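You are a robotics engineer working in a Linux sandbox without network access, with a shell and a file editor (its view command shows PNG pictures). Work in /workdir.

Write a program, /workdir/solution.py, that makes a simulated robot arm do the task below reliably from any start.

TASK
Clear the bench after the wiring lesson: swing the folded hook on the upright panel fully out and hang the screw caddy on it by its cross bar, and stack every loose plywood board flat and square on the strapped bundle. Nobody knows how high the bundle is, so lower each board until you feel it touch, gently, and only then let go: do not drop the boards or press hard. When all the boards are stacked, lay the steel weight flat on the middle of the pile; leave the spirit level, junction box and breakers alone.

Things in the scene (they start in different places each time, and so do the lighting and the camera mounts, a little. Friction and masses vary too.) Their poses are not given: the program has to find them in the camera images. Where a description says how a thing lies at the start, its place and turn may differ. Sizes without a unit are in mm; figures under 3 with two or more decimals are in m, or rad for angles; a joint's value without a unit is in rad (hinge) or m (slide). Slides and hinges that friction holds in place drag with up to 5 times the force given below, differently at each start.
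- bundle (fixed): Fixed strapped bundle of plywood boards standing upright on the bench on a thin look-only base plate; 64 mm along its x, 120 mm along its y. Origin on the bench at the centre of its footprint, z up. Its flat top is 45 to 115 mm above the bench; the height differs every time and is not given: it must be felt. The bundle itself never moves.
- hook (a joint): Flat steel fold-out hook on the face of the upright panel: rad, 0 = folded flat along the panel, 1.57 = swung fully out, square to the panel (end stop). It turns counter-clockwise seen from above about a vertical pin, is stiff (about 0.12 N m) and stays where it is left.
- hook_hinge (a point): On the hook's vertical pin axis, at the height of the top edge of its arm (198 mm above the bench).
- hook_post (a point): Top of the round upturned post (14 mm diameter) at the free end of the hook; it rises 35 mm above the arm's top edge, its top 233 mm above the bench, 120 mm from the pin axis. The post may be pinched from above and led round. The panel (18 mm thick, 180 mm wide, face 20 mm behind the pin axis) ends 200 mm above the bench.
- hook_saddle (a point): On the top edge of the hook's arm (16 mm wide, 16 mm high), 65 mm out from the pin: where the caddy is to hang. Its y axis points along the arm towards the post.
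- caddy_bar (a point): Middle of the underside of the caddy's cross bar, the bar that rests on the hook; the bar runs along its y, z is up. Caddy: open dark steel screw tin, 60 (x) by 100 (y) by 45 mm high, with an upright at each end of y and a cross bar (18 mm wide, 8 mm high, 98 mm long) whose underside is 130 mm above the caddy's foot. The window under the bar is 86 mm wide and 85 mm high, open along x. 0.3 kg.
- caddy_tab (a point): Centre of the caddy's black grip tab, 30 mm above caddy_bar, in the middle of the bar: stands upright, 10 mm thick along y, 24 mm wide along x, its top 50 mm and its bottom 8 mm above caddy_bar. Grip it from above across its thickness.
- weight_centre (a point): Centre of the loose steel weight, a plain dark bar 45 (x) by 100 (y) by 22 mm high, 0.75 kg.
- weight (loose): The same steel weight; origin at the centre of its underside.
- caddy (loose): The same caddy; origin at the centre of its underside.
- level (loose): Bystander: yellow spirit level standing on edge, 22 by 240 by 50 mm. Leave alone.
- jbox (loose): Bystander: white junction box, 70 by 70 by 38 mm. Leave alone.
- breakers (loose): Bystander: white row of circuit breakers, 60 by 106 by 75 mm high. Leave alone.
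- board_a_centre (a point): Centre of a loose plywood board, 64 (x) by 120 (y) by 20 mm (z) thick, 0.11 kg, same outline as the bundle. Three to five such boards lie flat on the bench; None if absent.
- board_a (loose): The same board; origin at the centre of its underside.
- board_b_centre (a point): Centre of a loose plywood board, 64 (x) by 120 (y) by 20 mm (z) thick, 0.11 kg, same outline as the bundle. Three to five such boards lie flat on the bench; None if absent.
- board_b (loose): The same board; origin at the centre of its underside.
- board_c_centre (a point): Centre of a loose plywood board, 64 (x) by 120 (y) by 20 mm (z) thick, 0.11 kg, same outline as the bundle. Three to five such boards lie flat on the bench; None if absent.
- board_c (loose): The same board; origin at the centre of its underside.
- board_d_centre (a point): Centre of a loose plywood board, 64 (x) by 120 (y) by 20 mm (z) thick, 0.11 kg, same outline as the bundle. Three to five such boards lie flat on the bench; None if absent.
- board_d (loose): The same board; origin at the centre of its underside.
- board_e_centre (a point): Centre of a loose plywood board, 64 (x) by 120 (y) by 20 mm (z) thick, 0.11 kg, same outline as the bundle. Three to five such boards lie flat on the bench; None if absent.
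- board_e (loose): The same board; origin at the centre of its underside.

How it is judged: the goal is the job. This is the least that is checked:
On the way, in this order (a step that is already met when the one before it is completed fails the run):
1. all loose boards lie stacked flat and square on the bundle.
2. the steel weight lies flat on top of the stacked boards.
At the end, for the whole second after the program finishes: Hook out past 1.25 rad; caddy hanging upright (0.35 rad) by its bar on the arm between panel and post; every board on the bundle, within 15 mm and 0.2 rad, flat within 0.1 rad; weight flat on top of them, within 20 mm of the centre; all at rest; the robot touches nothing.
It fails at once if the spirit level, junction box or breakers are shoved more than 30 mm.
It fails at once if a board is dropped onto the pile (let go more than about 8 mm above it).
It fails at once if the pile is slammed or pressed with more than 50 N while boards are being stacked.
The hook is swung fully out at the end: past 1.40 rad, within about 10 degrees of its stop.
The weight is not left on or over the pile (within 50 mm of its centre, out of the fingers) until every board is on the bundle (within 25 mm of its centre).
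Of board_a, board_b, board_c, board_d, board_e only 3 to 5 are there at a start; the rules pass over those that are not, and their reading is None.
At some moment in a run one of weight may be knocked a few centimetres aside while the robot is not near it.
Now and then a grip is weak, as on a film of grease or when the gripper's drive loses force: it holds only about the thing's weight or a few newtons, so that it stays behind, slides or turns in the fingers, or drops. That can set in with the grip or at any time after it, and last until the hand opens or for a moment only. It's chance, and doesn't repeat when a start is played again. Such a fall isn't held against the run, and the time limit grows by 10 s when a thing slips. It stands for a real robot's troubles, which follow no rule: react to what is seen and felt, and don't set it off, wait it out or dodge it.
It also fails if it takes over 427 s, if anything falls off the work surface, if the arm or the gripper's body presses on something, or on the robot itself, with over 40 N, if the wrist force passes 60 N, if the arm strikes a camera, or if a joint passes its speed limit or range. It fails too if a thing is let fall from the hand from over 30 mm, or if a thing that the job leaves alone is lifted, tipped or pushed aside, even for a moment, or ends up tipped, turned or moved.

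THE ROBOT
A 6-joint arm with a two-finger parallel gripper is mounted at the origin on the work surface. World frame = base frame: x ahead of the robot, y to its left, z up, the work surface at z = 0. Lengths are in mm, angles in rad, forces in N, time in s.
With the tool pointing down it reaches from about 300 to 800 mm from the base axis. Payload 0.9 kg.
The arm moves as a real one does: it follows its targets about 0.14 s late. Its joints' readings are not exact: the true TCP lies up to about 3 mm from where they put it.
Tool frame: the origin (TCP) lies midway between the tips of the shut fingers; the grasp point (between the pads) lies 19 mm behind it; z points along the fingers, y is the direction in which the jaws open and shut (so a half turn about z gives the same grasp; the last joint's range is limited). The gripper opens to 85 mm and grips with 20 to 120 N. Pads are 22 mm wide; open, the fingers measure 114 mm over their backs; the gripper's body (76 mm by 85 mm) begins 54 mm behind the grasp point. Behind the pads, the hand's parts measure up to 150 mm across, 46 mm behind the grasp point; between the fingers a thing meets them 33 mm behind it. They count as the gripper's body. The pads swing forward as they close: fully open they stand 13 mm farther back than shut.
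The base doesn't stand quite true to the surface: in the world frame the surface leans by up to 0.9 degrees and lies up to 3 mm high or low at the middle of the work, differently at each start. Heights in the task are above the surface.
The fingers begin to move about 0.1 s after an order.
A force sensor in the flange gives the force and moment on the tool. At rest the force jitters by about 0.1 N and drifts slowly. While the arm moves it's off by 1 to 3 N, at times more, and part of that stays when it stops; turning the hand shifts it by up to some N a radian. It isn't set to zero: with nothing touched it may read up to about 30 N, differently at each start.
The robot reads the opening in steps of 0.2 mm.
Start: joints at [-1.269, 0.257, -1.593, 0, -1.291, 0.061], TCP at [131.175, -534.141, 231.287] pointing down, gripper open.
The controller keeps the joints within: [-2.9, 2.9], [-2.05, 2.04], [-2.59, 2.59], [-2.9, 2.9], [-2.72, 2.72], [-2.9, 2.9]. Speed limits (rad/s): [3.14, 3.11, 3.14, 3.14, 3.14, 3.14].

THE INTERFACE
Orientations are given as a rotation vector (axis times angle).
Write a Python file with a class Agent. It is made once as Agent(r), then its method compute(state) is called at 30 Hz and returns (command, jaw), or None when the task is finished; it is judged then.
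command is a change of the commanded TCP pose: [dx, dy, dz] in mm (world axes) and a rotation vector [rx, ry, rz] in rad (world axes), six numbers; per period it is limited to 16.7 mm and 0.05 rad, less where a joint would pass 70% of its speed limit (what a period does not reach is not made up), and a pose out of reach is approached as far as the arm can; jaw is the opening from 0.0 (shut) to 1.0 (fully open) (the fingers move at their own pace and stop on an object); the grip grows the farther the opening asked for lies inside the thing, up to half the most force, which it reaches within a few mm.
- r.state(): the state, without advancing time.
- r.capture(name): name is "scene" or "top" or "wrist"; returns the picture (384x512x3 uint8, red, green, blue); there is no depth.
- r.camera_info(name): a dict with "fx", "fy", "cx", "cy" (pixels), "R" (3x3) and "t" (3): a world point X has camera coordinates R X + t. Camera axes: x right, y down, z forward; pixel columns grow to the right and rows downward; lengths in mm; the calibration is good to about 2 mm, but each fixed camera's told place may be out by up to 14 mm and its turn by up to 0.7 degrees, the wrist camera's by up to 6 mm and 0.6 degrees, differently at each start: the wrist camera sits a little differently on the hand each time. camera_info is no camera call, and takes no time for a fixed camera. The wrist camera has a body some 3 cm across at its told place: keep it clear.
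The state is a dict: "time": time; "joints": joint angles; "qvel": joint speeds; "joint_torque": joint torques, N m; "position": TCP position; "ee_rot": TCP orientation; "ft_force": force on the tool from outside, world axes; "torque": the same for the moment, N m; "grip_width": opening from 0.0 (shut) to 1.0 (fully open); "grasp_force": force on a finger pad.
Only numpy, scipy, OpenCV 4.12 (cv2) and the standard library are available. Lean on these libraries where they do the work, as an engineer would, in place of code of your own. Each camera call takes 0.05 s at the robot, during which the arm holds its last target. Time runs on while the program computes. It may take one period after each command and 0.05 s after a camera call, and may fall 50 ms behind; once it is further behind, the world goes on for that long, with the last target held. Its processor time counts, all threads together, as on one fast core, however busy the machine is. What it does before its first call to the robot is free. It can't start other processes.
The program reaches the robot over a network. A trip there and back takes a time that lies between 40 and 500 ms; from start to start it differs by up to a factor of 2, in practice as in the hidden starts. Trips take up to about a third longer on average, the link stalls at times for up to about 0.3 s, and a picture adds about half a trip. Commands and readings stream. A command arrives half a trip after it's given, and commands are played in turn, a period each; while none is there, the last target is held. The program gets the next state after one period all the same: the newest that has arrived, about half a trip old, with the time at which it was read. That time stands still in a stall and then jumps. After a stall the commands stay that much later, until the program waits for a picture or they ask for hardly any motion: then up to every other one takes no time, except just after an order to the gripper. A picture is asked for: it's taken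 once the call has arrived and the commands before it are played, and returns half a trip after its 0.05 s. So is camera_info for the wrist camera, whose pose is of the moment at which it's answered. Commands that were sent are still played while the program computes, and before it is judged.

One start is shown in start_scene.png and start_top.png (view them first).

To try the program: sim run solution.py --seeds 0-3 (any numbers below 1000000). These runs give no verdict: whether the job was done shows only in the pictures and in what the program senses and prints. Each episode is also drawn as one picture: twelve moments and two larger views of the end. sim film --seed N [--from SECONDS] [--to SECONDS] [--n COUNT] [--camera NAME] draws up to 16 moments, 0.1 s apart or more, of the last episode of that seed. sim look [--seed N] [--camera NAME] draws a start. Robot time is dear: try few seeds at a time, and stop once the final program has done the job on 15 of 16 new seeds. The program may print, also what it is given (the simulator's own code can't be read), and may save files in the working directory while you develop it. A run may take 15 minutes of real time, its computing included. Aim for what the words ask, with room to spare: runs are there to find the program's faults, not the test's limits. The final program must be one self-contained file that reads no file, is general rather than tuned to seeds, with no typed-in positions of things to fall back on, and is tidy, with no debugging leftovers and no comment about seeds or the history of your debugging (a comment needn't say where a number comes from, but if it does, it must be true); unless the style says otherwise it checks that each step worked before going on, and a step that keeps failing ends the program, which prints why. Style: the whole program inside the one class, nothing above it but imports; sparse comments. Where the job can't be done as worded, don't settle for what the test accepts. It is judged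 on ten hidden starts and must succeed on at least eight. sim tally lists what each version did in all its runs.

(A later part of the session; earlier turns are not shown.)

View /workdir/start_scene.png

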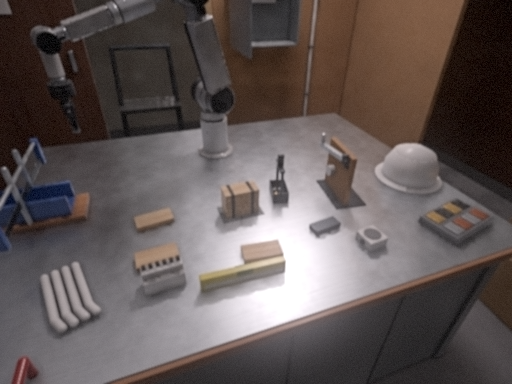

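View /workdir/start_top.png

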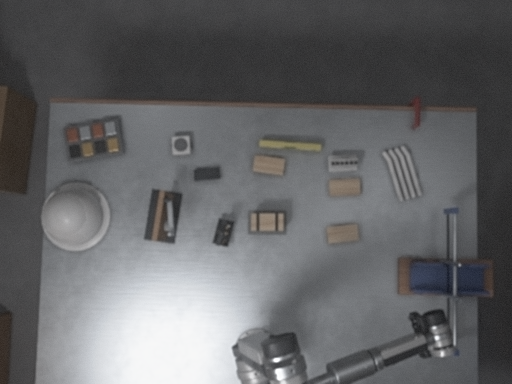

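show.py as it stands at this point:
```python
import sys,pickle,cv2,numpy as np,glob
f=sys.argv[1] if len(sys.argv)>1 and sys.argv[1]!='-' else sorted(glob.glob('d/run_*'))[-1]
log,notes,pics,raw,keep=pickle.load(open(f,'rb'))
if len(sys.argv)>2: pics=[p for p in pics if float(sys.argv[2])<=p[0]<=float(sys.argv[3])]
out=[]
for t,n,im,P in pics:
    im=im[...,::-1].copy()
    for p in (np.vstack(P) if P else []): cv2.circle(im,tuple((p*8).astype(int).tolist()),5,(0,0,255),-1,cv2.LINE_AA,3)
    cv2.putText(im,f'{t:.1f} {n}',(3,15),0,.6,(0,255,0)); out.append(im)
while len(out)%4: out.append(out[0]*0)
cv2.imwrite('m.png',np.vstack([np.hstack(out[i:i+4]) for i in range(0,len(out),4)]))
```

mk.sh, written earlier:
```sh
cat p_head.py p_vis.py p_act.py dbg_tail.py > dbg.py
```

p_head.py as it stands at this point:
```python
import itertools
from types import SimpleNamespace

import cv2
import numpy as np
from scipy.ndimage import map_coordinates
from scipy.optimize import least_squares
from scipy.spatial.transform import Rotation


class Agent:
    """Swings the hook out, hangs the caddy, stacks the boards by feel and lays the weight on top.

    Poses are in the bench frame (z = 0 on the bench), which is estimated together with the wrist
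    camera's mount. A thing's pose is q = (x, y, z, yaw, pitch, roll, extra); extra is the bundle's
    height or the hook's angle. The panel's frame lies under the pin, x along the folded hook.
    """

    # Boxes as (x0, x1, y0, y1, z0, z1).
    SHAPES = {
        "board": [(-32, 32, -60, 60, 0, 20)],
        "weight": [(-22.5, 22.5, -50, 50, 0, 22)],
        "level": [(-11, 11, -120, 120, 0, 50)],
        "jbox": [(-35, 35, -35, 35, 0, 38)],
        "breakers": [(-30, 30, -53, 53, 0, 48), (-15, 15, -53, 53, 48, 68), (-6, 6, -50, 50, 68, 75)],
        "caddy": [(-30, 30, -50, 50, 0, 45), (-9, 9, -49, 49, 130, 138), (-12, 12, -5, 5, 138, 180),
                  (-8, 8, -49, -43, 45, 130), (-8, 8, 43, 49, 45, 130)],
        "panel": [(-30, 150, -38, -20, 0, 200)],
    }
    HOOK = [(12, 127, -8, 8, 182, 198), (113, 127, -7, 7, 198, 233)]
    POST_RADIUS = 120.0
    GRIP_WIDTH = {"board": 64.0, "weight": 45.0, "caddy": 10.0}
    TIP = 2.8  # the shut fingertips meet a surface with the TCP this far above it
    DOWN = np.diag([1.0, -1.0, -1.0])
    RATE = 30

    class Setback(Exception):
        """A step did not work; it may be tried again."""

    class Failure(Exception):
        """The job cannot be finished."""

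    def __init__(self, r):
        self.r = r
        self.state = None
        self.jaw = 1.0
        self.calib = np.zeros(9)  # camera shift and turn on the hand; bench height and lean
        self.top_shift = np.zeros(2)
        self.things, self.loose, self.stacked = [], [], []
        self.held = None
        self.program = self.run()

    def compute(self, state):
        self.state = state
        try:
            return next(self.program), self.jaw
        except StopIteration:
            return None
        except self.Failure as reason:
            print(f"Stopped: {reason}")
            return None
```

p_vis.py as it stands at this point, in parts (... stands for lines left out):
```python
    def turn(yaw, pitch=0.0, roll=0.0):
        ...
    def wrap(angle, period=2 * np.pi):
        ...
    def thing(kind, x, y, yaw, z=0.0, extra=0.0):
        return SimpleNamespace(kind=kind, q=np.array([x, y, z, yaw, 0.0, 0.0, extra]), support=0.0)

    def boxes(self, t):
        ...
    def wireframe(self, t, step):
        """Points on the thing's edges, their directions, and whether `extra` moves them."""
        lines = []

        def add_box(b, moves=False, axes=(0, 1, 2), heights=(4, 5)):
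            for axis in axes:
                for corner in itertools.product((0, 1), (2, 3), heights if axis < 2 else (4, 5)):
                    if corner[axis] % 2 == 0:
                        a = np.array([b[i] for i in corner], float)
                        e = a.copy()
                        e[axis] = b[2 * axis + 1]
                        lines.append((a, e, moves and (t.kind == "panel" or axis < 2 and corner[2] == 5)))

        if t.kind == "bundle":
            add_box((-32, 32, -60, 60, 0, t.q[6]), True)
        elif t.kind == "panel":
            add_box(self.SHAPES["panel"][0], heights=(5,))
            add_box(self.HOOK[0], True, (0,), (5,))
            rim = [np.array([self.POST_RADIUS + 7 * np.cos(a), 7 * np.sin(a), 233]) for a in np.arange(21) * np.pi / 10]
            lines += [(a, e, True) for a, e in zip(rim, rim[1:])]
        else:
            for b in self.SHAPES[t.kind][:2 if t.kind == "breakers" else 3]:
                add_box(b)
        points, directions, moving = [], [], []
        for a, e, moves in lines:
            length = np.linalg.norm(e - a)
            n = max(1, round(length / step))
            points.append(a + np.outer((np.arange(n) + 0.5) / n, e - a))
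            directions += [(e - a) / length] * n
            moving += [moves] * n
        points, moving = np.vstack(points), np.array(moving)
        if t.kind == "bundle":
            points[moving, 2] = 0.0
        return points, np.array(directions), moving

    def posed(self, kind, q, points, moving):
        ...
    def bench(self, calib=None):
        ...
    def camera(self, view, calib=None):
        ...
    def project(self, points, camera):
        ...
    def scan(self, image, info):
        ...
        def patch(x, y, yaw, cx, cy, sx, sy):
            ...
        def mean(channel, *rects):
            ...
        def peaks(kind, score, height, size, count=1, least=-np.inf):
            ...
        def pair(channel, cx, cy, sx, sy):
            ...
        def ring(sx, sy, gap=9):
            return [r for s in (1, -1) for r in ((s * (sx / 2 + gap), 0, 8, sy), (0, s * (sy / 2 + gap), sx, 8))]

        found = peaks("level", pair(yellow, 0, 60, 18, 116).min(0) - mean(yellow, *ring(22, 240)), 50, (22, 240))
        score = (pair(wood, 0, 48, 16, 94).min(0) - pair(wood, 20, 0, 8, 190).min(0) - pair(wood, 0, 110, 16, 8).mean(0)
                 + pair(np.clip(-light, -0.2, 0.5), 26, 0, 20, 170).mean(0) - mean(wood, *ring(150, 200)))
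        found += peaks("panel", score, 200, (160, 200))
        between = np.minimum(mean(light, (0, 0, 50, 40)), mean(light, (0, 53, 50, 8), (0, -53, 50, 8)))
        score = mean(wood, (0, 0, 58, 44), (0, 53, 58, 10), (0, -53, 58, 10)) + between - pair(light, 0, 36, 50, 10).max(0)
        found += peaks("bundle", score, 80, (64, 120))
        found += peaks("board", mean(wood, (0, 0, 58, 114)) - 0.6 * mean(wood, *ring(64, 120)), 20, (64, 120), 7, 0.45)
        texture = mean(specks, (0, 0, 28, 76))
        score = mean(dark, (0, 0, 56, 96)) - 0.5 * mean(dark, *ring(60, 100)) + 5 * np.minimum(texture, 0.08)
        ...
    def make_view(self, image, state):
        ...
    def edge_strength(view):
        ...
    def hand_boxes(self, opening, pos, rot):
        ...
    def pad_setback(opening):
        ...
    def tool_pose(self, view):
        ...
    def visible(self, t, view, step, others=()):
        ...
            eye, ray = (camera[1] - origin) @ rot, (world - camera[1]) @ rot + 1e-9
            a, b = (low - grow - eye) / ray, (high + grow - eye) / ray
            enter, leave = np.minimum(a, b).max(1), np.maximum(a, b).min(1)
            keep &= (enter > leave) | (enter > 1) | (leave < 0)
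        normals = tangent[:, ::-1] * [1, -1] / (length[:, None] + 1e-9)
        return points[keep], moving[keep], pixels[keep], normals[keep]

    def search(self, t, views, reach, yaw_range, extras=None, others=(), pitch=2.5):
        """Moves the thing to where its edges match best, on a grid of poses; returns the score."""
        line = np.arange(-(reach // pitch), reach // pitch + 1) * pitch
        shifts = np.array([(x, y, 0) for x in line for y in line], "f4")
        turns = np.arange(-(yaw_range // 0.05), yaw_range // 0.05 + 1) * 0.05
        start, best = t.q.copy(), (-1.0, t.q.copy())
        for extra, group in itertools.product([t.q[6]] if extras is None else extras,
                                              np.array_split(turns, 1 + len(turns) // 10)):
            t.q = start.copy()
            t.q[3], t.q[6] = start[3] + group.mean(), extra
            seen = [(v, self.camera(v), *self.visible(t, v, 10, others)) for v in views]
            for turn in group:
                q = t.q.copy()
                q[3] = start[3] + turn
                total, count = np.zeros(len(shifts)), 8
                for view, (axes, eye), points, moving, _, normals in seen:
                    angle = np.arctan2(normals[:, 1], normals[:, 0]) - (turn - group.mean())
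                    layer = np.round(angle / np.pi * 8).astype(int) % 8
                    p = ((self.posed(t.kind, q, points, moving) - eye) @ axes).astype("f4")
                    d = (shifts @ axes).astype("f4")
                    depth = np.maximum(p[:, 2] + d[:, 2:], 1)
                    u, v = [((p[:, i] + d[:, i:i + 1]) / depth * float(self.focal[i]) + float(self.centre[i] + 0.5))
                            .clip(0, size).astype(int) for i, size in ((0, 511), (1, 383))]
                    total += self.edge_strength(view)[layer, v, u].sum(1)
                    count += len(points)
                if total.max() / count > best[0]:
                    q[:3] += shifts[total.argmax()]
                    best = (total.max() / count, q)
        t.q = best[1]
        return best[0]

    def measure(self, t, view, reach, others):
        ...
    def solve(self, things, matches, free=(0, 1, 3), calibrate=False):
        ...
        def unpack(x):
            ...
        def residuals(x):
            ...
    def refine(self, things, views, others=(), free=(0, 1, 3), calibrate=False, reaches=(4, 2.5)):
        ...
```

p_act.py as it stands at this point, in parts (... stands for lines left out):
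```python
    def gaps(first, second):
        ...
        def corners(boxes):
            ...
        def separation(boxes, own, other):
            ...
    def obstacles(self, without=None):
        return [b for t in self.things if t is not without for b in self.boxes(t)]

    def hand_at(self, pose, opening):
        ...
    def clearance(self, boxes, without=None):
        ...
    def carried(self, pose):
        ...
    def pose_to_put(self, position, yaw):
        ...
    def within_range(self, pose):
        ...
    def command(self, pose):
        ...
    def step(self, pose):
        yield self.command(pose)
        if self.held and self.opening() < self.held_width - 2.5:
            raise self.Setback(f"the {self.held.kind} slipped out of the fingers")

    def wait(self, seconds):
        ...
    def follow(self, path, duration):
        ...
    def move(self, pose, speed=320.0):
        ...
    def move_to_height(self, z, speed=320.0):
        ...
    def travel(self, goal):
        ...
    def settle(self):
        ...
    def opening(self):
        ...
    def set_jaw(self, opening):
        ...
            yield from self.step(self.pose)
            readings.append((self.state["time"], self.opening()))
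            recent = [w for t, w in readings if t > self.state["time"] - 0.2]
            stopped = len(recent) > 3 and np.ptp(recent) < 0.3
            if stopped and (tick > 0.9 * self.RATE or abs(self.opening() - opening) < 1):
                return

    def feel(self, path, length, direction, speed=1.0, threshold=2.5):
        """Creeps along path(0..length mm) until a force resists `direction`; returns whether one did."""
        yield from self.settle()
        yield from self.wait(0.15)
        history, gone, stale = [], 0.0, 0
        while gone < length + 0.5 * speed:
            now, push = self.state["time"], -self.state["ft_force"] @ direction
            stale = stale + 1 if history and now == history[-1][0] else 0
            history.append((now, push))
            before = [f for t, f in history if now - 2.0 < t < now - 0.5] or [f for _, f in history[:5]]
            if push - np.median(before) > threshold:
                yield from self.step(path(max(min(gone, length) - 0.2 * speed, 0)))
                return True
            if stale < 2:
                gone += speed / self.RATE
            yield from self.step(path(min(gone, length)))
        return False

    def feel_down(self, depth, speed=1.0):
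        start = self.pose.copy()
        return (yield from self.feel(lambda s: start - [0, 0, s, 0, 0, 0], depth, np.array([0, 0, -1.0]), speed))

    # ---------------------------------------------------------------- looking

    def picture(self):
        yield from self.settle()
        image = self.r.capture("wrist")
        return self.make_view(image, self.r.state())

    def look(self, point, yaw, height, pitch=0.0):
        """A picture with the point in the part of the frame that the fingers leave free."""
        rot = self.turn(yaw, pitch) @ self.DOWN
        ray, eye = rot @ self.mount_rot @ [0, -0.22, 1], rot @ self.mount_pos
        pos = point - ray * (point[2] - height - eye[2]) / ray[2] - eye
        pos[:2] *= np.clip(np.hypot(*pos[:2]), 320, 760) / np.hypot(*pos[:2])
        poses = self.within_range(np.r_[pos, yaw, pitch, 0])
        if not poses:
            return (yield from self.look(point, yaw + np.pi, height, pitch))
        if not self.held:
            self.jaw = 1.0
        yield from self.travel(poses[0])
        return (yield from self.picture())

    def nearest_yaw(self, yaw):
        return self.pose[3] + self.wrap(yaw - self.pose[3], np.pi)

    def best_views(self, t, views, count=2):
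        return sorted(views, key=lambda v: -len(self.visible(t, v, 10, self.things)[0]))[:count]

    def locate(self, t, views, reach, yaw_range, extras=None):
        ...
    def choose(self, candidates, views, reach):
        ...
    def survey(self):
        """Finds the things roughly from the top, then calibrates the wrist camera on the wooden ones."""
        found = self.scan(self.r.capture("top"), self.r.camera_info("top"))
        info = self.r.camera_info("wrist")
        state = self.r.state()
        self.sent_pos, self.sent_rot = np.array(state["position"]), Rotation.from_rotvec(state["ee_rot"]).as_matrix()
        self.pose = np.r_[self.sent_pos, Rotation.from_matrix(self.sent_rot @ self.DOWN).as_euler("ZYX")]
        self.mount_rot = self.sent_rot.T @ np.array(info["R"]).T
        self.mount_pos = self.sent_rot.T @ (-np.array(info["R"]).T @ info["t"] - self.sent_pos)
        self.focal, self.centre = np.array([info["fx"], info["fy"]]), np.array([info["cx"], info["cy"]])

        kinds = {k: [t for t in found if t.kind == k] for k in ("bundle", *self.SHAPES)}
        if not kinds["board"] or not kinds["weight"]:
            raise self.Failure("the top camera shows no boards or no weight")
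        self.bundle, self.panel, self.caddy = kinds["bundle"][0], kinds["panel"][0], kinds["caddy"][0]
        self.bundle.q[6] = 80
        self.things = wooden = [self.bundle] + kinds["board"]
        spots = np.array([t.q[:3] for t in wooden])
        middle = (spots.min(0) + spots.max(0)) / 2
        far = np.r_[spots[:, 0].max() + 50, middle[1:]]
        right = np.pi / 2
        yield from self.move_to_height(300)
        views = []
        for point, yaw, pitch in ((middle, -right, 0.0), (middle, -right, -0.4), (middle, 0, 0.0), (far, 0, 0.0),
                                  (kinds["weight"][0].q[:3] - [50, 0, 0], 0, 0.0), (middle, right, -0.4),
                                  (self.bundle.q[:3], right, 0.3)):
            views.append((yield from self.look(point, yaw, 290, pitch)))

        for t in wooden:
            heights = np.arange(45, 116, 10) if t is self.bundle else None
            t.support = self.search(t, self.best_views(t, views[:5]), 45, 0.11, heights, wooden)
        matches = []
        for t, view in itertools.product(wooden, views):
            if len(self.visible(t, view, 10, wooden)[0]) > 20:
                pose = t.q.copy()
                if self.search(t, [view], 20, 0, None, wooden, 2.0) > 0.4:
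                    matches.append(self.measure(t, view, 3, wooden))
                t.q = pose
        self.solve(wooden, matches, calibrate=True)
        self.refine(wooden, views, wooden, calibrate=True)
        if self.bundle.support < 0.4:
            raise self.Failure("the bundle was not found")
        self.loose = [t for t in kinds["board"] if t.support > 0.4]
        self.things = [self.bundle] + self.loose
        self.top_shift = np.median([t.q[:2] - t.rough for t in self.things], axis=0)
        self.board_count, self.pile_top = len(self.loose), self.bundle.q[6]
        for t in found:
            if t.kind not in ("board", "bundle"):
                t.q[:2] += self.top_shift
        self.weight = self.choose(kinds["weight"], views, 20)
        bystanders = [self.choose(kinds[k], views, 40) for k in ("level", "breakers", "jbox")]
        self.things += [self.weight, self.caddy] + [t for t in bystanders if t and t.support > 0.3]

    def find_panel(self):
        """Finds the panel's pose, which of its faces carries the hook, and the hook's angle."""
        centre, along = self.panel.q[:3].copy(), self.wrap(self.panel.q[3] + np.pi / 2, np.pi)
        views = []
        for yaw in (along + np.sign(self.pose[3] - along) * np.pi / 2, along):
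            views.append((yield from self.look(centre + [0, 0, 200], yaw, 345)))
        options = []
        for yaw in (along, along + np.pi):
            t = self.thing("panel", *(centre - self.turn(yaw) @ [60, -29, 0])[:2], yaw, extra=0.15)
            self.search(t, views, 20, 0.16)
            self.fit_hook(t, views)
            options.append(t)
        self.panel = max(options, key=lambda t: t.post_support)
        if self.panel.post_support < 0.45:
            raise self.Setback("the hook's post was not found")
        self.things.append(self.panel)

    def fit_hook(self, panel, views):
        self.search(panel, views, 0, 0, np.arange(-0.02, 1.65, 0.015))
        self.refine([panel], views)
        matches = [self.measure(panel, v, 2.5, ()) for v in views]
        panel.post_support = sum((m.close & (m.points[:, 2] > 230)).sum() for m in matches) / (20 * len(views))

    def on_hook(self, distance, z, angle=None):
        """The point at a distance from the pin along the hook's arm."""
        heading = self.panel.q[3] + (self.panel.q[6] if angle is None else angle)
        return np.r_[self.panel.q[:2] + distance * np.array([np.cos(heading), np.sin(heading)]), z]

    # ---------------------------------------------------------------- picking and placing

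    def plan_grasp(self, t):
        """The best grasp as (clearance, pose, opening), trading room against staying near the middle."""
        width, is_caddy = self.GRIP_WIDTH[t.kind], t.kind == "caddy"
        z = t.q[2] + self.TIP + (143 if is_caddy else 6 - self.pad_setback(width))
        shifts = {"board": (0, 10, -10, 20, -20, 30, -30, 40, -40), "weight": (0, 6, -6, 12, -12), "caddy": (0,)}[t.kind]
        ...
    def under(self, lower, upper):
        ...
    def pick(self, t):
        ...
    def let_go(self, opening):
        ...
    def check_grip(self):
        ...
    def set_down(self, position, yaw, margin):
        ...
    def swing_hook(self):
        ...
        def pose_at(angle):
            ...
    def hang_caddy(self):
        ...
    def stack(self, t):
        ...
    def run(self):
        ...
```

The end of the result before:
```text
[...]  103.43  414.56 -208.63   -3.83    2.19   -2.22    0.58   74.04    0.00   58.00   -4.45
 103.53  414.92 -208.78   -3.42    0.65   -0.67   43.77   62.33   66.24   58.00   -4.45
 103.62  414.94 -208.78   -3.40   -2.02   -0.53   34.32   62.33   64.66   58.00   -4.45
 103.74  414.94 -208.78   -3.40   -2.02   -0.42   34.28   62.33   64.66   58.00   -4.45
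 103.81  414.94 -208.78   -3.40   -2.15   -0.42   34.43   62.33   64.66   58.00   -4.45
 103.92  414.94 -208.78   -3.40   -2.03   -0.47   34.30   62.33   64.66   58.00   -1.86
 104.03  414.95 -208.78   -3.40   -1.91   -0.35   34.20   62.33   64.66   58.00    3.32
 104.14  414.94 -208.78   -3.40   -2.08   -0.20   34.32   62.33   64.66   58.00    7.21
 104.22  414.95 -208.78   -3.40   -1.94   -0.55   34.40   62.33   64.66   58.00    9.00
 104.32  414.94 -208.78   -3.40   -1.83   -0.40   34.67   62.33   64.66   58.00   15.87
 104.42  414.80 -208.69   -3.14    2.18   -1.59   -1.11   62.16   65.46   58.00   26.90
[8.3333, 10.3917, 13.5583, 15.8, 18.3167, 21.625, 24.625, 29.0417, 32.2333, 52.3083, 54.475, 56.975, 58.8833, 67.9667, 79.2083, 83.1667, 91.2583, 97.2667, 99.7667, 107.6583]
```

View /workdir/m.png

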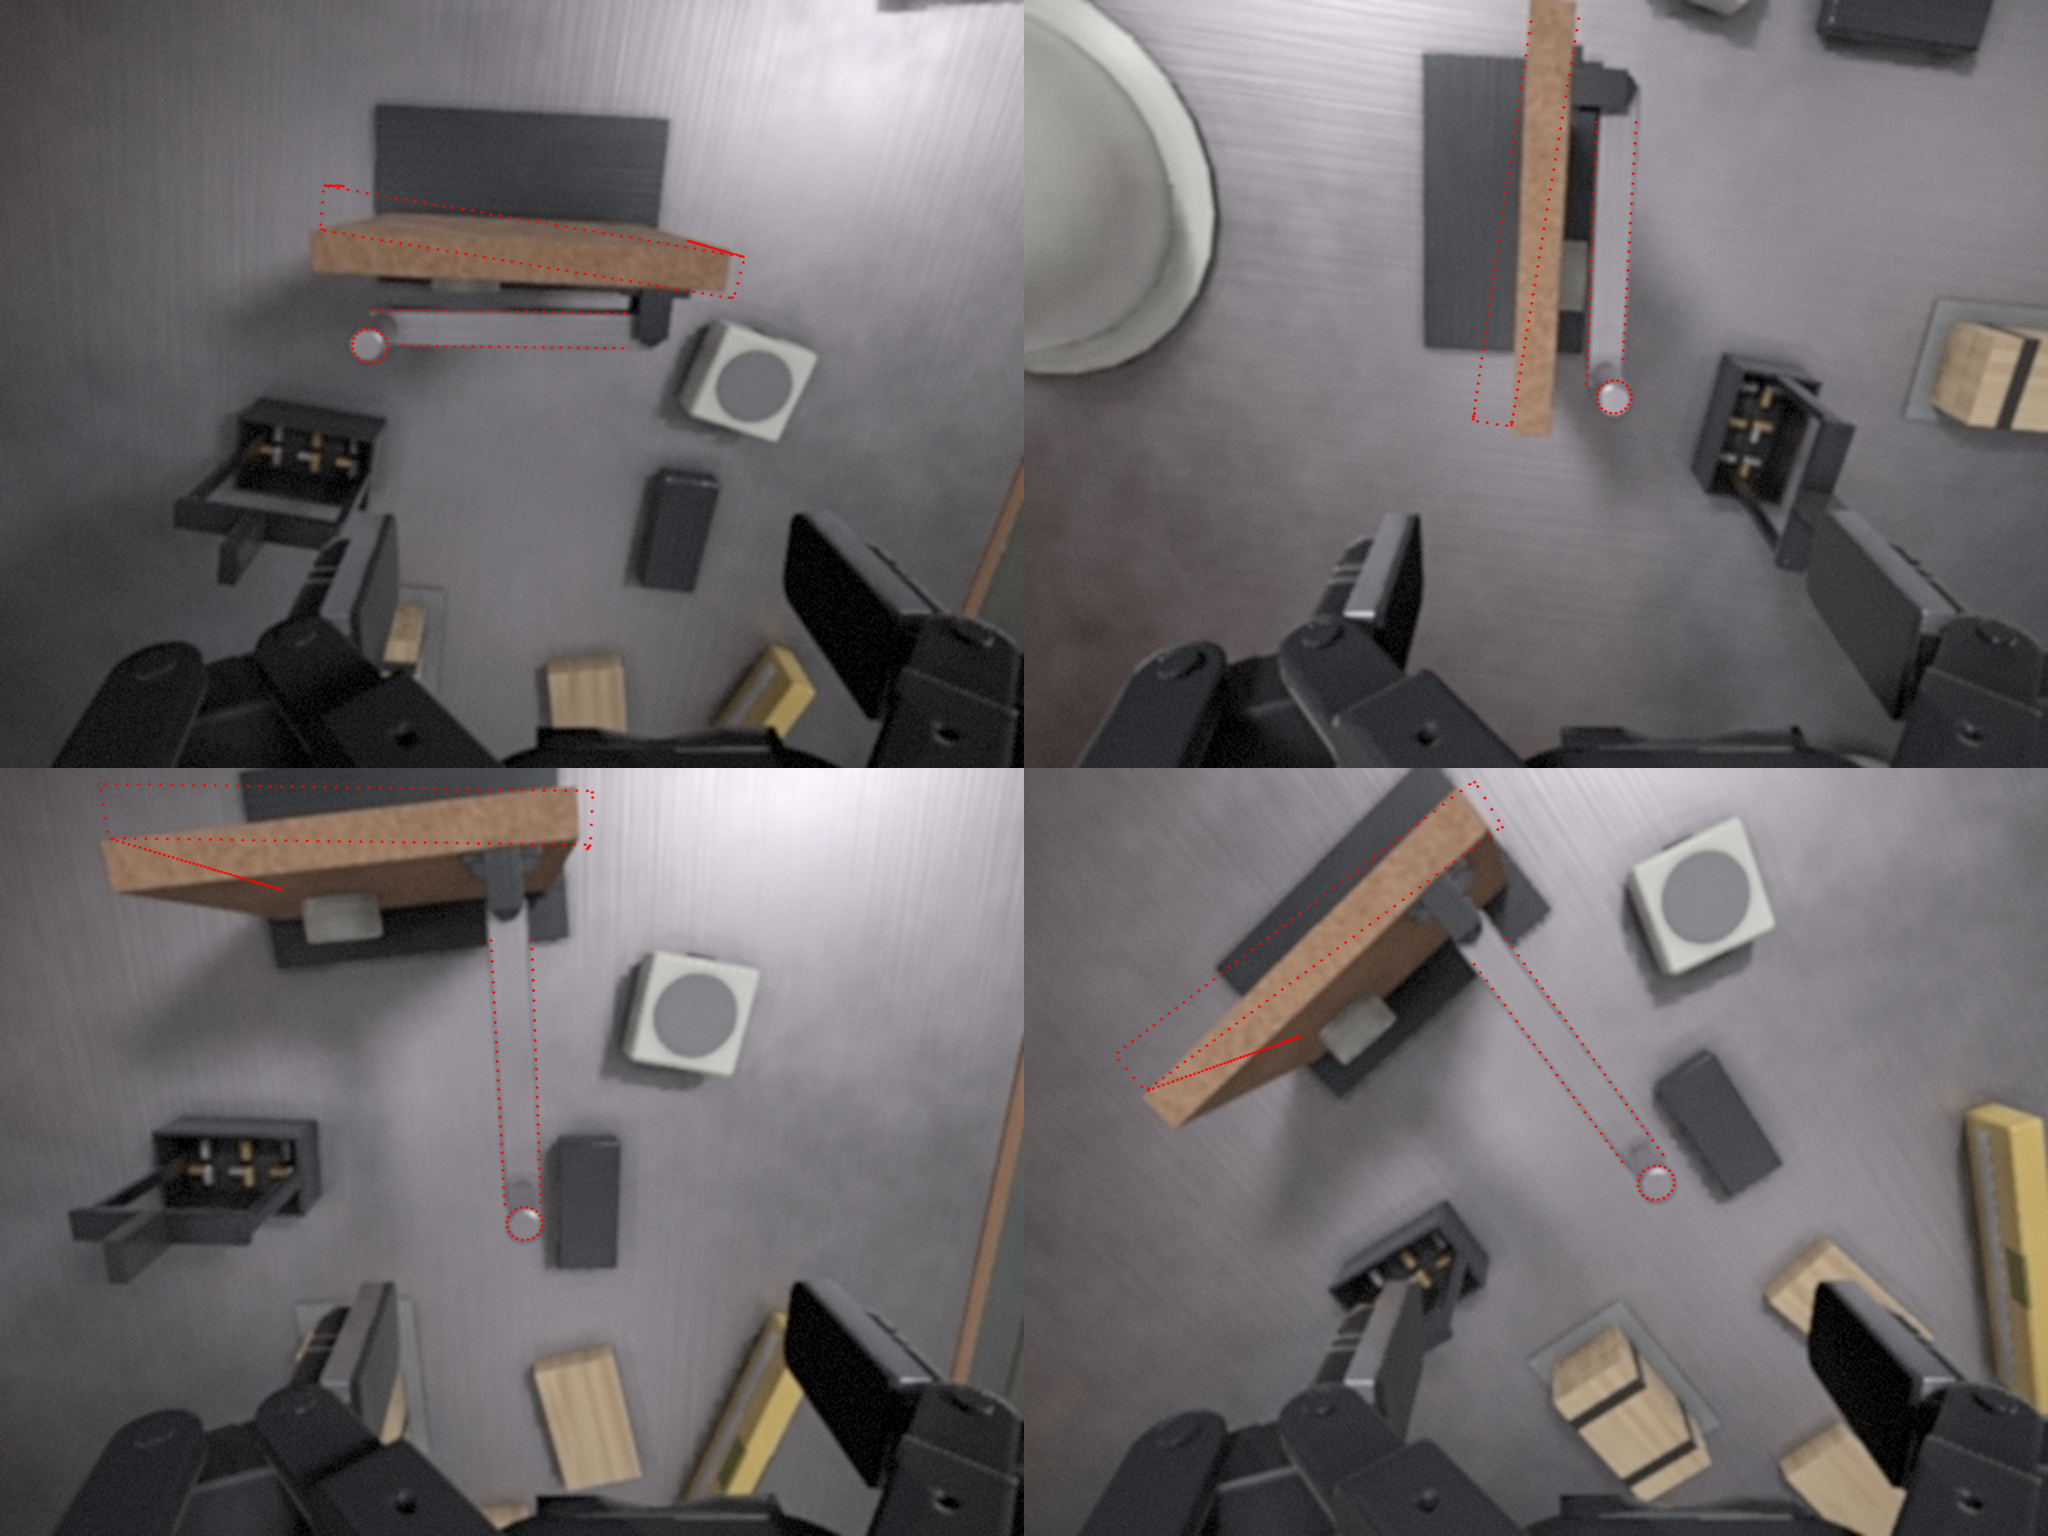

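```bash
cd /workdir; python3 - <<'E'
s=open('p_head.py').read()
s=s.replace('''        "panel": [(-30, 150, -38, -20, 0, 200)],
''','''        "slab": [(-9, 9, -90, 90, 0, 200)],
        "panel": [(-30, 150, -38, -20, 0, 200)],
''')
s=s.replace("        self.held = None\n","        self.held = None\n        self.felt_offset = None  # how much higher the pile is felt than it is seen\n")
open('p_head.py','w').write(s)

s=open('p_vis.py').read()
s=s.replace('peaks("panel"','peaks("slab"')
s=s.replace("support=0.0)","support=0.0, lost=False)")
s=s.replace('''        elif t.kind == "panel":
            add_box(self.SHAPES["panel"][0], heights=(5,))
''','''        elif t.kind == "slab":
            add_box(self.SHAPES["slab"][0], heights=(5,))
        elif t.kind == "panel":
            add_box(self.SHAPES["panel"][0], heights=(5,))
''')
s=s.replace("others=(), pitch=2.5):","others=(), pitch=2.5, avoid=()):")
s=s.replace("        start, best = t.q.copy(), (-1.0, t.q.copy())\n","""        start, best = t.q.copy(), (-1.0, t.q.copy())
        for other in avoid:
            shifts = shifts[np.hypot(*(start[:2] + shifts[:, :2] - other.q[:2]).T) > 35]
        if not len(shifts):
            return 0.0
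""")
open('p_vis.py','w').write(s)

s=open('p_act.py').read()
def rep(a,b):
    global s
    assert a in s,a
    s=s.replace(a,b)
def cut(a,b,new):
    global s
    i=s.index(a); j=s.index(b,i) if b else len(s); s=s[:i]+new+s[j:]
rep("self.opening() < self.held_width - 2.5:\n","self.opening() < self.GRIP_WIDTH[self.held.kind] - 5:\n")
rep('''            raise self.Setback(f"the {self.held.kind} slipped out of the fingers")''','''            t, self.held = self.held, None
            t.q[:2] = self.state["position"][:2]
            raise self.Setback(f"the {t.kind} slipped out of the fingers")''')
rep("for t in self.things if t is not without for b","for t in self.things if t is not without and not t.lost for b")
cut("    def feel(self","    # ---------------------------------------------------------------- looking",'''    def feel(self, path, length, direction, speed, threshold=2.5):
        """Creeps along path(0..length mm) at speed(mm gone) until a force resists; returns whether one did."""
        yield from self.settle()
        history, gone, stale = [], 0.0, 0
        while gone < length + 0.6 * speed(length):
            now, push = self.state["time"], -self.state["ft_force"] @ direction
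            stale = stale + 1 if history and now == history[-1][0] else 0
            history.append((now, push))
            before = [f for t, f in history if now - 2.0 < t < now - 0.5] or [f for _, f in history[:5]]
            if push - np.median(before) > threshold:
                yield from self.step(path(max(min(gone, length) - 0.2 * speed(gone), 0)))
                return True
            if stale < 2:
                gone += speed(gone) / self.RATE
            yield from self.step(path(min(gone, length)))
        return False

    def feel_down(self, gap, margin):
        """Lowers until a touch, which is expected `gap` below, give or take `margin`."""
        start = self.pose.copy()
        return (yield from self.feel(lambda s: start - [0, 0, s, 0, 0, 0], max(gap, 0) + margin, np.array([0, 0, -1.0]),
                                     lambda s: 3.5 if s < gap - margin else 1.1))

''')
cut("    def look(self","    def nearest_yaw",'''    def look(self, point, yaw, height, pitch=0.0):
        """A picture with the point in the part of the frame that the fingers leave free."""
        rot = self.turn(yaw, pitch) @ self.DOWN
        ray, eye = rot @ self.mount_rot @ [0, -0.22, 1], rot @ self.mount_pos
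        pos = point - ray * (point[2] - height - eye[2]) / ray[2] - eye
        pos[:2] *= np.clip(np.hypot(*pos[:2]), 320, 760) / np.hypot(*pos[:2])
        poses = self.within_range(np.r_[pos, yaw, pitch, 0])
        if not poses:
            return (yield from self.look(point, yaw + np.pi, height, pitch))
        if self.clearance(self.hand_at(poses[0], 85)) < 16:
            return (yield from self.look(point, yaw, height + 20, pitch))
        self.jaw = 1.0
        yield from self.travel(poses[0])
        return (yield from self.picture())

''')
rep('self.bundle, self.panel, self.caddy = kinds["bundle"][0], kinds["panel"][0], kinds["caddy"][0]','self.bundle, self.slab, self.caddy = kinds["bundle"][0], kinds["slab"][0], kinds["caddy"][0]')
rep("        self.board_count, self.pile_top = len(self.loose), self.bundle.q[6]\n","")
rep('''        self.things += [self.weight, self.caddy] +''','''        self.locate(self.caddy, views, 20, 0.31)
        self.things += [self.weight, self.caddy] +''')
rep("    def nearest_yaw",'''    def look_twice(self, point, yaw, height):
        views = []
        for side in (-50, 50):
            views.append((yield from self.look(point + self.turn(yaw) @ [0, side, 0], yaw, height)))
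        return views

    def nearest_yaw''')
cut("    def find_panel","    def fit_hook",'''    def find_panel(self):
        """Finds the panel's pose, which of its faces carries the hook, and the hook's angle."""
        slab, along = self.slab, self.wrap(self.slab.q[3] + np.pi / 2, np.pi)
        views = []
        for yaw in (along + np.sign(self.pose[3] - along) * np.pi / 2, along):
            views.append((yield from self.look(slab.q[:3] + [0, 0, 200], yaw, 365)))
        self.locate(slab, views, 30, 0.21)
        options = []
        for yaw in (slab.q[3] + np.pi / 2, slab.q[3] - np.pi / 2):
            options.append(self.thing("panel", *(slab.q[:3] - self.turn(yaw) @ [60, -29, 0])[:2], yaw))
            self.fit_hook(options[-1], views)
        self.panel = max(options, key=lambda t: t.post_support)
        self.note('sides', slab.support, [t.post_support for t in options], view=views[1], things=[self.panel])
        if slab.support < 0.5 or self.panel.post_support < 0.4:
            raise self.Setback("the hook's post was not found")
        self.things.append(self.panel)

''')
rep("        self.search(panel, views, 0, 0, np.arange(-0.02, 1.65, 0.015))","        self.search(panel, views, 0, 0, np.arange(-0.02, 1.62, 0.015))")
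cut("    # ---------------------------------------------------------------- picking",None,'''    def find_again(self, t):
        """Looks for a thing that has fallen or been knocked aside, the likeliest ways of lying first."""
        t.lost = True
        others = [o for o in self.things if not o.lost]
        centre = np.r_[t.q[:2], 0]
        lies = [(0, 0, 0)]
        if t.kind == "caddy":
            lies += [(68, 0, 0)]
        else:
            lies += [(self.pile_top(), 0, 0), (20, 0, 0)]
            half_width, half_length = self.SHAPES[t.kind][0][1], self.SHAPES[t.kind][0][3]
            lies += [(half_length * np.sin(a), 0, s * a) for a in (0.22, 0.45, 0.75, 1.1) for s in (1, -1)]
            lies += [(half_width * np.sin(a), s * a, 0) for a in (0.4, 0.9, np.pi / 2) for s in (1, -1)]
        for second_try in (False, True):
            if second_try:
                centre = yield from self.spot_from_top(t)
            views = yield from self.look_twice(centre + [0, 0, 40], self.pose[3], 320)
            best = None
            for z, pitch, roll in lies:
                guess = self.thing(t.kind, *centre[:2], 0, z)
                guess.q[4:6] = pitch, roll
                avoid = [o for o in others if z < self.boxes(o)[0][3][2] + o.q[2] - 1 and o is not self.panel]
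                self.search(guess, views[:1], 130, np.pi / 2, pitch=3.5, avoid=avoid)
                self.search(guess, views, 25, 0.11, others=others, avoid=avoid)
                self.refine([guess], views, others, range(6) if pitch or roll else (0, 1, 3), reaches=(5, 4, 2.5))
                self.note('  guess', guess.q, guess.support)
                if best is None or guess.support > best.support + 0.05:
                    best = guess
                if best.support > (0.55 if t.kind != "board" else 0.7) and (z or len(lies) < 3):
                    break
            self.note('refound', best.q, best.support, view=views[0], things=[best])
            if best.support > 0.45:
                t.q, t.lost = best.q, False
                return
        raise self.Setback(f"the {t.kind} is not to be seen")

    def spot_from_top(self, t):
        """Where the top camera shows a thing of this kind that is not accounted for."""
        yield from self.travel(np.r_[self.turn(-0.9) @ [330, 0, 330], -0.9, 0, 0])
        yield from self.settle()
        for seen in self.scan(self.r.capture("top"), self.r.camera_info("top")):
            if seen.kind == t.kind and all(o.lost or np.hypot(*(o.q - seen.q)[:2]) > 40 for o in self.things):
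                return np.r_[seen.q[:2], 0]
        return np.r_[self.bundle.q[:2], 0]

    # ---------------------------------------------------------------- picking and placing

    def plan_grasp(self, t):
        """The best grasp as (clearance, pose, opening), trading room against staying near the middle."""
        width, is_caddy = self.GRIP_WIDTH[t.kind], t.kind == "caddy"
        height = 143 if is_caddy else 6 - self.pad_setback(width)
        shifts = {"board": (0, 10, -10, 20, -20, 30, -30, 40, -40), "weight": (0, 6, -6, 12, -12), "caddy": (0,)}[t.kind]
        lie = self.turn(*t.q[3:6])
        upright = self.turn(t.q[3], t.q[4], np.clip(t.q[5], -0.5, 0.5))
        beneath = [self.bundle] + self.stacked if self.on_pile(t) else []
        obstacles = [b for o in self.things if not o.lost and not any(o is x for x in beneath + [t]) for b in self.boxes(o)]
        options = []
        for turn, shift, slack in itertools.product((0, np.pi), shifts, (20, 14, 9)):
            angles = Rotation.from_matrix(upright @ self.turn(turn + np.pi / 2 * (not is_caddy))).as_euler("ZYX")
            for pose in self.within_range(np.r_[t.q[:3] + lie @ [0, shift, height] + [0, 0, self.TIP], angles]):
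                room = np.maximum(*self.gaps(self.hand_at(pose, width + slack) + self.hand_at(pose, width), obstacles)).min()
                merit = 2 * min(room, 5) + min(room, 10) + 0.4 * slack - 0.15 * abs(shift) - 0.5 * abs(pose[3] - self.pose[3])
                options.append((merit - 100 * (room < self.LEAST_ROOM), room, pose, width + slack))
        return max(options, key=lambda o: o[0])[1:]

    def pick(self, t):
        room, pose, opening = self.plan_grasp(t)
        if room < self.LEAST_ROOM:
            raise self.Setback(f"there is no room for the fingers round the {t.kind}")
        rot, width = self.turn(*pose[3:]) @ self.DOWN, self.GRIP_WIDTH[t.kind]
        self.jaw = opening / 85
        yield from self.travel(pose - np.r_[rot[:, 2] * (55 if t.kind == "caddy" else 35), 0, 0, 0])
        yield from self.settle()
        yield from self.move(pose, 60)
        yield from self.settle()
        # The pads swing forward under load, so the grip stays light until the lift begins.
        yield from self.set_jaw(width + 3)
        yield from self.set_jaw(width - 1.5)
        self.note('light', self.opening(), self.state["grasp_force"], room, opening)
        if self.opening() > width + 3:
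            yield from self.let_go(opening)
            t.lost = True
            raise self.Setback(f"the {t.kind} does not lie as it seemed to")
        self.held, self.slack_opening, self.picked_from, t.lost = t, opening, t.q.copy(), True
        self.held_pos, self.held_rot = rot.T @ (t.q[:3] - pose[:3]), rot.T @ self.turn(*t.q[3:6])
        self.jaw = (width - 8) / 85
        yield from self.move_to_height(pose[2] + 20, 70)

    def let_go(self, opening):
        self.held = None
        yield from self.set_jaw(opening)
        yield from self.move_to_height(self.pose[2] + 50, 100)

    def check_grip(self):
        """Measures how the thing lies in the hand now: it may have slid, or turned about the jaws' axis."""
        view = yield from self.picture()
        pos, rot = self.tool_pose(view)
        expected = self.carried(np.r_[pos, Rotation.from_matrix(rot @ self.DOWN).as_euler("ZYX")])
        tilt = 4 if expected.kind == "caddy" else 5
        pivot = pos - 12 * rot[:, 2]
        best = None
        for angle, drop in itertools.product((0, 0.15, -0.15, 0.3, -0.3, 0.5, -0.5, 0.75, -0.75), (0, 6, 12, 22)):
            t = self.thing(expected.kind, 0, 0, 0)
            t.q[3:6] = expected.q[3:6]
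            t.q[tilt] += angle
            t.q[:3] = pivot + self.turn(*t.q[3:6]) @ self.turn(*expected.q[3:6]).T @ (expected.q[:3] - pivot) - [0, 0, drop]
            if best:
                self.search(t, [view], 12, 0, pitch=1.5)
            self.refine([t], [view], free=(0, 1, 2, tilt), reaches=(6, 4, 2.5))
            if best is None or t.support > best.support + 0.05:
                best = t
            if best.support > (0.8 if t.kind == "board" else 0.6):
                break
        self.note('grip', t.kind, best.support, best.q - expected.q, view=view, things=[best])
        if best.support < 0.4:
            raise self.Setback(f"the {t.kind} has shifted too far in the fingers")
        if abs(best.q[tilt] - expected.q[tilt]) < 0.06:
            best.q[tilt] = expected.q[tilt]
            self.refine([best], [view], free=(0, 1, 2), reaches=(3,))
        self.held_pos, self.held_rot = rot.T @ (best.q[:3] - pos), rot.T @ self.turn(*best.q[3:6])

    def set_down(self, position, yaw, margin):
        """Lowers the held thing onto the place by feel and lets go; returns how much higher it was felt."""
        t = self.held
        yield from self.check_grip()
        yield from self.move(self.pose_to_put(np.r_[position[:2], self.carried(self.pose).q[2]], yaw), 40)
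        for _ in range(3):
            height = self.carried(self.pose).q[2]
            if (yield from self.feel_down(height - position[2], margin)):
                break
            yield from self.check_grip()
            if height - self.carried(self.pose).q[2] < max(height - position[2], 0) + margin - 2.5:
                break  # it rests on the place and has slid up between weak fingers
        else:
            raise self.Setback(f"the {t.kind} touched nothing where it was to rest")
        yield from self.wait(0.4)
        t.q = self.carried(self.pose).q
        felt = t.q[2] - position[2]
        self.note('down', t.kind, felt)
        yield from self.let_go(self.slack_opening)
        return felt

    def put_back(self):
        """Returns the held thing to where it was taken from, by feel."""
        t = self.held
        if t.kind == "caddy" and self.hangs(self.carried(self.pose), 130):
            rest = np.r_[self.carried(self.pose).q[:2], 68]
        else:
            rest = self.picked_from[:3]
            goal = self.pose_to_put(rest + [0, 0, 45], self.picked_from[3])
            yield from self.move_to_height(self.pose[2] + 45, 100)
            yield from self.travel(goal)
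        yield from self.feel_down(self.carried(self.pose).q[2] - rest[2] + 8, 2)
        t.q = self.carried(self.pose).q
        yield from self.let_go(self.slack_opening)

    def drag_free(self, t):
        """Slides a hemmed-in thing into the open, with the shut fingertips pressed on its top."""
        top, obstacles = t.q[2] + self.SHAPES[t.kind][0][5], self.obstacles(t)
        lie, now = t.q.copy(), self.clearance(self.boxes(t), t)
        options = []
        for heading, length in itertools.product(np.arange(12) * np.pi / 6 + t.q[3], (20, 35, 55)):
            shift = self.turn(heading) @ [length, 0, 0]
            path = [b for s in np.linspace(0.25, 1, 4) for b in self.boxes(self.thing(t.kind, *(lie[:2] + s * shift[:2]), lie[3]))]
            if np.maximum(*self.gaps(path, obstacles)).min() < min(now - 1, 12):
                continue
            t.q[:3] = lie[:3] + shift
            room = self.plan_grasp(t)[0]
            t.q[:3] = lie[:3]
            for quarter in range(4):
                for pose in self.within_range(np.r_[lie[:2], top + self.TIP, lie[3] + quarter * np.pi / 2, 0, 0]):
                    hand = self.hand_at(pose, 0) + self.hand_at(pose + np.r_[shift, 0, 0, 0], 0)
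                    hand_room = np.maximum(*self.gaps(hand, obstacles)).min()
                    if hand_room > self.LEAST_ROOM:
                        options.append((min(room, 12) + min(hand_room, 10) - 0.08 * length, pose, shift))
        if not options:
            raise self.Setback(f"the {t.kind} is hemmed in")
        _, pose, shift = max(options, key=lambda o: o[0])
        self.note('drag', pose, shift)
        self.jaw = 0.0
        yield from self.travel(pose + [0, 0, 30, 0, 0, 0])
        yield from self.set_jaw(0)
        yield from self.move(pose + [0, 0, 5, 0, 0, 0], 50)
        yield from self.settle()
        unloaded = self.state["ft_force"][2]
        if not (yield from self.feel_down(5, 5)):
            raise self.Setback(f"the fingertips did not meet the {t.kind}")
        yield from self.wait(0.5)
        count = int(np.linalg.norm(shift) / 8 * self.RATE)
        for _ in range(count):
            ease = np.clip(0.04 * (self.state["ft_force"][2] - unloaded - 14), -0.5, 1.5) / self.RATE
            yield from self.step(self.pose + np.r_[shift[:2] / count, ease, 0, 0, 0])
        yield from self.wait(0.3)
        yield from self.move_to_height(self.pose[2] + 30, 60)
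        t.q[:3] += shift

    # ---------------------------------------------------------------- the steps of the job

    def swing_hook(self):
        """Takes the post loosely between the pads and leads it round until the stop is felt."""
        out, start = np.pi / 2, self.panel.q[6]
        bearing = np.arctan2(self.panel.q[1], self.panel.q[0])
        yaw = bearing + self.wrap(self.panel.q[3] + out / 2 - bearing, np.pi) - out / 2

        def pose_at(angle):
            return np.r_[self.on_hook(self.POST_RADIUS, 209 + self.TIP, angle), yaw + angle, 0, 0]

        self.jaw = 40 / 85
        yield from self.travel(pose_at(start) + [0, 0, 45, 0, 0, 0])
        yield from self.settle()
        yield from self.move(pose_at(start), 70)
        yield from self.set_jaw(17)
        near = max(start, out - 0.035)
        yield from self.follow(lambda s: pose_at(start + s * (near - start)), 0.5 + 2.2 * (near - start))
        tangent = -self.turn(self.panel.q[3])[:, 0]
        felt = yield from self.feel(lambda s: pose_at(near + s / self.POST_RADIUS), 12, tangent, lambda s: 1.5, 4.0)
        self.note('stop', felt, self.pose[3] - yaw)
        self.panel.q[6] = out
        yield from self.let_go(40)
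        views = yield from self.look_twice(self.on_hook(40, 200), yaw + out, 340)
        self.fit_hook(self.panel, views)
        self.note('hook', self.panel.q, self.panel.post_support, view=views[0], things=[self.panel])
        if self.panel.q[6] < out - 0.05:
            raise self.Setback("the hook is not fully out")

    def hangs(self, caddy, highest=76):
        along, across, _ = (caddy.q[:3] - self.panel.q[:3]) @ self.turn(self.panel.q[3] + self.panel.q[6])
        return 20 < along < 108 and abs(across) < 25 and 55 < caddy.q[2] < highest

    def hang_caddy(self):
        """Threads the caddy's window over the post, then lowers its bar onto the arm."""
        caddy, heading = self.caddy, self.panel.q[3] + self.panel.q[6]
        if not caddy.lost:
            views = yield from self.look_twice(caddy.q[:3] + [0, 0, 100], self.nearest_yaw(caddy.q[3]), 290)
            caddy.lost = self.locate(caddy, views, 25, 0.31) < 0.45
            self.note('caddy', caddy.q, caddy.support, view=views[0], things=[caddy])
        if caddy.lost:
            yield from self.find_again(caddy)
        if self.hangs(caddy):
            return
        yield from self.pick(caddy)
        yield from self.travel(self.pose_to_put(self.on_hook(185, 20), heading))
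        yield from self.move(self.pose_to_put(self.on_hook(185, 120), heading), 200)
        yield from self.check_grip()
        yield from self.move(self.pose_to_put(self.on_hook(185, 120), heading), 60)
        yield from self.move(self.pose_to_put(self.on_hook(65, 120), heading), 120)
        yield from self.check_grip()
        yield from self.move(self.pose_to_put(self.on_hook(65, 68 + 18), heading), 80)
        yield from self.set_down(self.on_hook(65, 68), heading, 5)
        view = yield from self.look(self.on_hook(65, 170), self.pose[3], 340)
        caddy.q[2:6] = 68, caddy.q[3], 0, 0
        self.locate(caddy, [view], 15, 0.2)
        self.note('hung', caddy.q[:3] - self.on_hook(65, 68), caddy.support, view=view, things=[caddy])
        if caddy.support < 0.4 or not self.hangs(caddy):
            raise self.Setback("the caddy is not seen hanging on the hook")
        caddy.lost = False

    def pile_top(self):
        return self.bundle.q[6] + 20 * len(self.stacked)

    def on_pile(self, t):
        return abs(t.q[2] - self.pile_top()) < 6 and np.hypot(*(t.q - self.bundle.q)[:2]) < 70

    def is_square(self, t):
        off = t.q - self.bundle.q
        return self.on_pile(t) and np.hypot(*off[:2]) < 6 and abs(self.wrap(off[3], np.pi)) < 0.07

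    def see_closely(self, t, yaw):
        """Brings the thing's pose up to date from close above it."""
        if not t.lost:
            top = t.q[:3] + [0, 0, 20]
            view = yield from self.look(top, yaw, top[2] + 130)
            before = t.q.copy()
            t.lost = self.locate(t, [view], *((70, 0.8) if t is self.weight and not t.q[2] else (20, 0.21))) < 0.5
            self.note('see', t.kind, t.q, t.q - before, t.support, 'off', (t.q - self.bundle.q)[[0, 1, 3]], view=view, things=[t])
        if t.lost:
            yield from self.find_again(t)

    def stack(self, t):
        """Lays a board or the weight square on the pile."""
        if t.lost:
            yield from self.find_again(t)
        else:
            yield from self.see_closely(t, self.plan_grasp(t)[1][3])
        if not self.is_square(t):
            if self.plan_grasp(t)[0] < self.LEAST_ROOM:
                yield from self.drag_free(t)
                yield from self.see_closely(t, self.pose[3])
            yield from self.pick(t)
            place = np.r_[self.bundle.q[:2], self.pile_top() + (self.felt_offset or 0)]
            yield from self.move_to_height(max(self.pose[2], self.pose_to_put(place + [0, 0, 18], t.q[3])[2]), 200)
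            yield from self.check_grip()
            yield from self.travel(self.pose_to_put(place + [0, 0, 18], self.bundle.q[3]))
            felt = yield from self.set_down(place, self.bundle.q[3], 7 if self.felt_offset is None else 4)
            self.felt_offset = np.clip((self.felt_offset or 0) + felt, -3, 5)
            t.q[2:6], t.lost = (self.pile_top(), t.q[3], 0, 0), False
            yield from self.see_closely(t, self.pose[3])
            if not self.is_square(t):
                raise self.Setback(f"the {t.kind} does not lie square on the pile")
        self.stacked.append(t)
        self.loose = [o for o in self.loose if o is not t]

    def stack_next(self):
        """Takes the boards with room round them first, the nearest before the pile grows; the weight last."""
        def priority(t):
            if t.lost or t.q[2] > 3:
                return 100
            return min(self.plan_grasp(t)[0], 5) - np.hypot(*(t.q - self.bundle.q)[:2]) / 200

        yield from self.stack(max(self.loose, key=priority) if self.loose else self.weight)

    def attempt(self, step, tries=5):
        for _ in range(tries):
            try:
                if self.held:
                    yield from self.put_back()
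                yield from step()
                return
            except self.Setback as trouble:
                reason = trouble
                print(f"{self.state['time']:.0f} s: {reason}")
            if not self.held:
                yield from self.move_to_height(self.pose[2] + 50, 100)
        raise self.Failure(f"{reason} ({tries} tries)")

    def run(self):
        yield from self.attempt(self.survey, 2)
        self.note('survey', self.calib * [1, 1, 1, 57, 57, 57, 1, 57, 57], self.bundle.q, ' '.join(f'{t.kind}:{t.support:.2f}' for t in self.things))
        for step in (self.find_panel, self.swing_hook, self.hang_caddy):
            yield from self.attempt(step)
        while not any(t is self.weight for t in self.stacked):
            yield from self.attempt(self.stack_next)
        print(f"Done: hook out, caddy hung, {len(self.stacked) - 1} boards and the weight stacked.")
''')
open('p_act.py','w').write(s)
s=open('p_head.py').read()
rep("    DOWN = ","    LEAST_ROOM = 3.0\n    DOWN = ")
open('p_head.py','w').write(s)
E
sh mk.sh; sim run dbg.py --seeds 3; python3 show.py
```

```text
seed 3: ran (208.97 s, 7.12 s of it while the program computed)
  peaks (forces smoothed over 0.04 s; joint_speed as a share of its limit): {'wrist_N': 29.81, 'joint_speed': 0.65}
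  printed:
    [24.0] survey [-0.07 -1.59  5.67  0.3   0.26  0.   -4.54  0.45 -0.37] [466.8  -19.96   0.     0.04   0.     0.    50.01] bundle:0.77 board:0.84 board:0.81 board:0.92 weight:0.65 caddy:0.67 level:0.67 breakers:0.68 jbox:0.61
    [31.8] sides 0.946 [np.float64(0.675), np.float64(0.125)]
    [45.3] stop True 1.59
    [50.6] hook [592.57 339.21   0.     3.23   0.     0.     1.57] 0.85
    [55.0] caddy [398.52 179.81   0.     1.53   0.     0.     0.  ] 0.657
    [60.4] light 9.47 43.542 71.719 30.0
    [64.7] grip caddy 0.911 [ 0.64 -0.39 -3.11  0.   -0.    0.    0.  ]
    [67.5] grip caddy 0.798 [-0.14 -0.12  0.17  0.    0.    0.    0.  ]
    [69.3] grip caddy 0.613 [ 0.1   0.25  0.86  0.   -0.    0.    0.  ]
    [81.1] down caddy -2.25
    [84.3] hung [-0.09  0.42  0.  ] 0.8
    [88.3] see board [654.3  -52.69   0.     0.23   0.     0.     0.  ] [-0.33  0.28  0.   -0.    0.    0.    0.  ] 0.969 off [187.49 -32.73   0.19]
    [93.7] light 63.021 30.379 38.148 84.0
    [95.6] grip board 0.938 [ 0.66  0.18 -0.97  0.    0.   -0.01  0.  ]
    [98.2] grip board 0.953 [-0.23 -0.    0.94  0.    0.   -0.01  0.  ]
    [110.4] down board -1.257
    [113.4] see board [467.23 -19.92  50.01   0.04   0.     0.     0.  ] [0.42 0.04 0.   0.   0.   0.   0.  ] 0.989 off [0.42 0.04 0.  ]
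    [116.0] see board [ 414.41 -208.43    0.      0.21    0.      0.      0.  ] [-0.42 -1.05  0.    0.    0.    0.    0.  ] 1.0 off [ -52.4  -188.47    0.17]
    [121.3] light 63.021 28.971 52.928 84.0
    [123.1] grip board 0.859 [ 0.57  0.53 -2.55  0.    0.   -0.01  0.  ]
    [125.9] grip board 0.953 [-0.3  -0.01  0.74  0.    0.   -0.    0.  ]
    [134.5] down board 0.654
    [137.6] see board [467.3  -20.06  70.01   0.04   0.     0.     0.  ] [ 0.49 -0.09  0.    0.    0.    0.    0.  ] 0.979 off [ 0.49 -0.09  0.  ]
    [140.6] see board [ 576.98 -214.24    0.      0.11    0.      0.      0.  ] [-0.15  0.49  0.   -0.    0.    0.    0.  ] 0.979 off [ 110.18 -194.28    0.08]
    [145.7] light 63.021 30.97 46.982 84.0
    [147.8] grip board 0.817 [ 0.85 -1.39  4.66  0.    0.   -0.12  0.  ]
    [150.9] grip board 0.817 [-0.21 -0.03  0.44  0.    0.   -0.    0.  ]
    [154.4] down board 11.291
    [157.4] see board [467.32 -19.08  90.01   0.04   0.     0.     0.  ] [0.52 0.88 0.   0.   0.   0.   0.  ] 0.989 off [0.52 0.88 0.  ]
    [160.1] see weight [648.95 141.87   0.    -0.01   0.     0.     0.  ] [-44.15  -3.97   0.    -0.01   0.     0.     0.  ] 0.827 off [182.15 161.83  -0.05]
    [168.2] light 44.081 31.933 32.499 65.0
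    169 s: the weight slipped out of the fingers
    [174.2]   guess [644.14 141.68   0.    -0.01   0.     0.     0.  ] 0.902
    [174.2]   guess [665.23 278.08 110.01  -0.16   0.     0.     0.  ] 0.282
    [174.2] refound [644.14 141.68   0.    -0.01   0.     0.     0.  ] 0.902
    [181.0] light 44.081 31.752 32.481 65.0
    [183.4] grip weight 0.943 [-0.73  0.99 -2.72  0.    0.    0.02  0.  ]
    [186.1] grip weight 0.943 [0.01 0.18 0.86 0.   0.   0.02 0.  ]
    [199.0] grip weight 0.925 [0.06 0.08 0.93 0.   0.   0.02 0.  ]
    [203.9] down weight -7.65
    [206.9] see weight [467.67 -20.09 110.01   0.04   0.     0.     0.  ] [ 0.79  0.09  0.   -0.    0.    0.    0.  ] 1.0 off [ 0.86 -0.13 -0.  ]
    Done: hook out, caddy hung, 3 boards and the weight stacked.
    d/run_1799225030.pk
seed 3 drawn, picture: /workdir/pics/film_7_3.png
1 run
```

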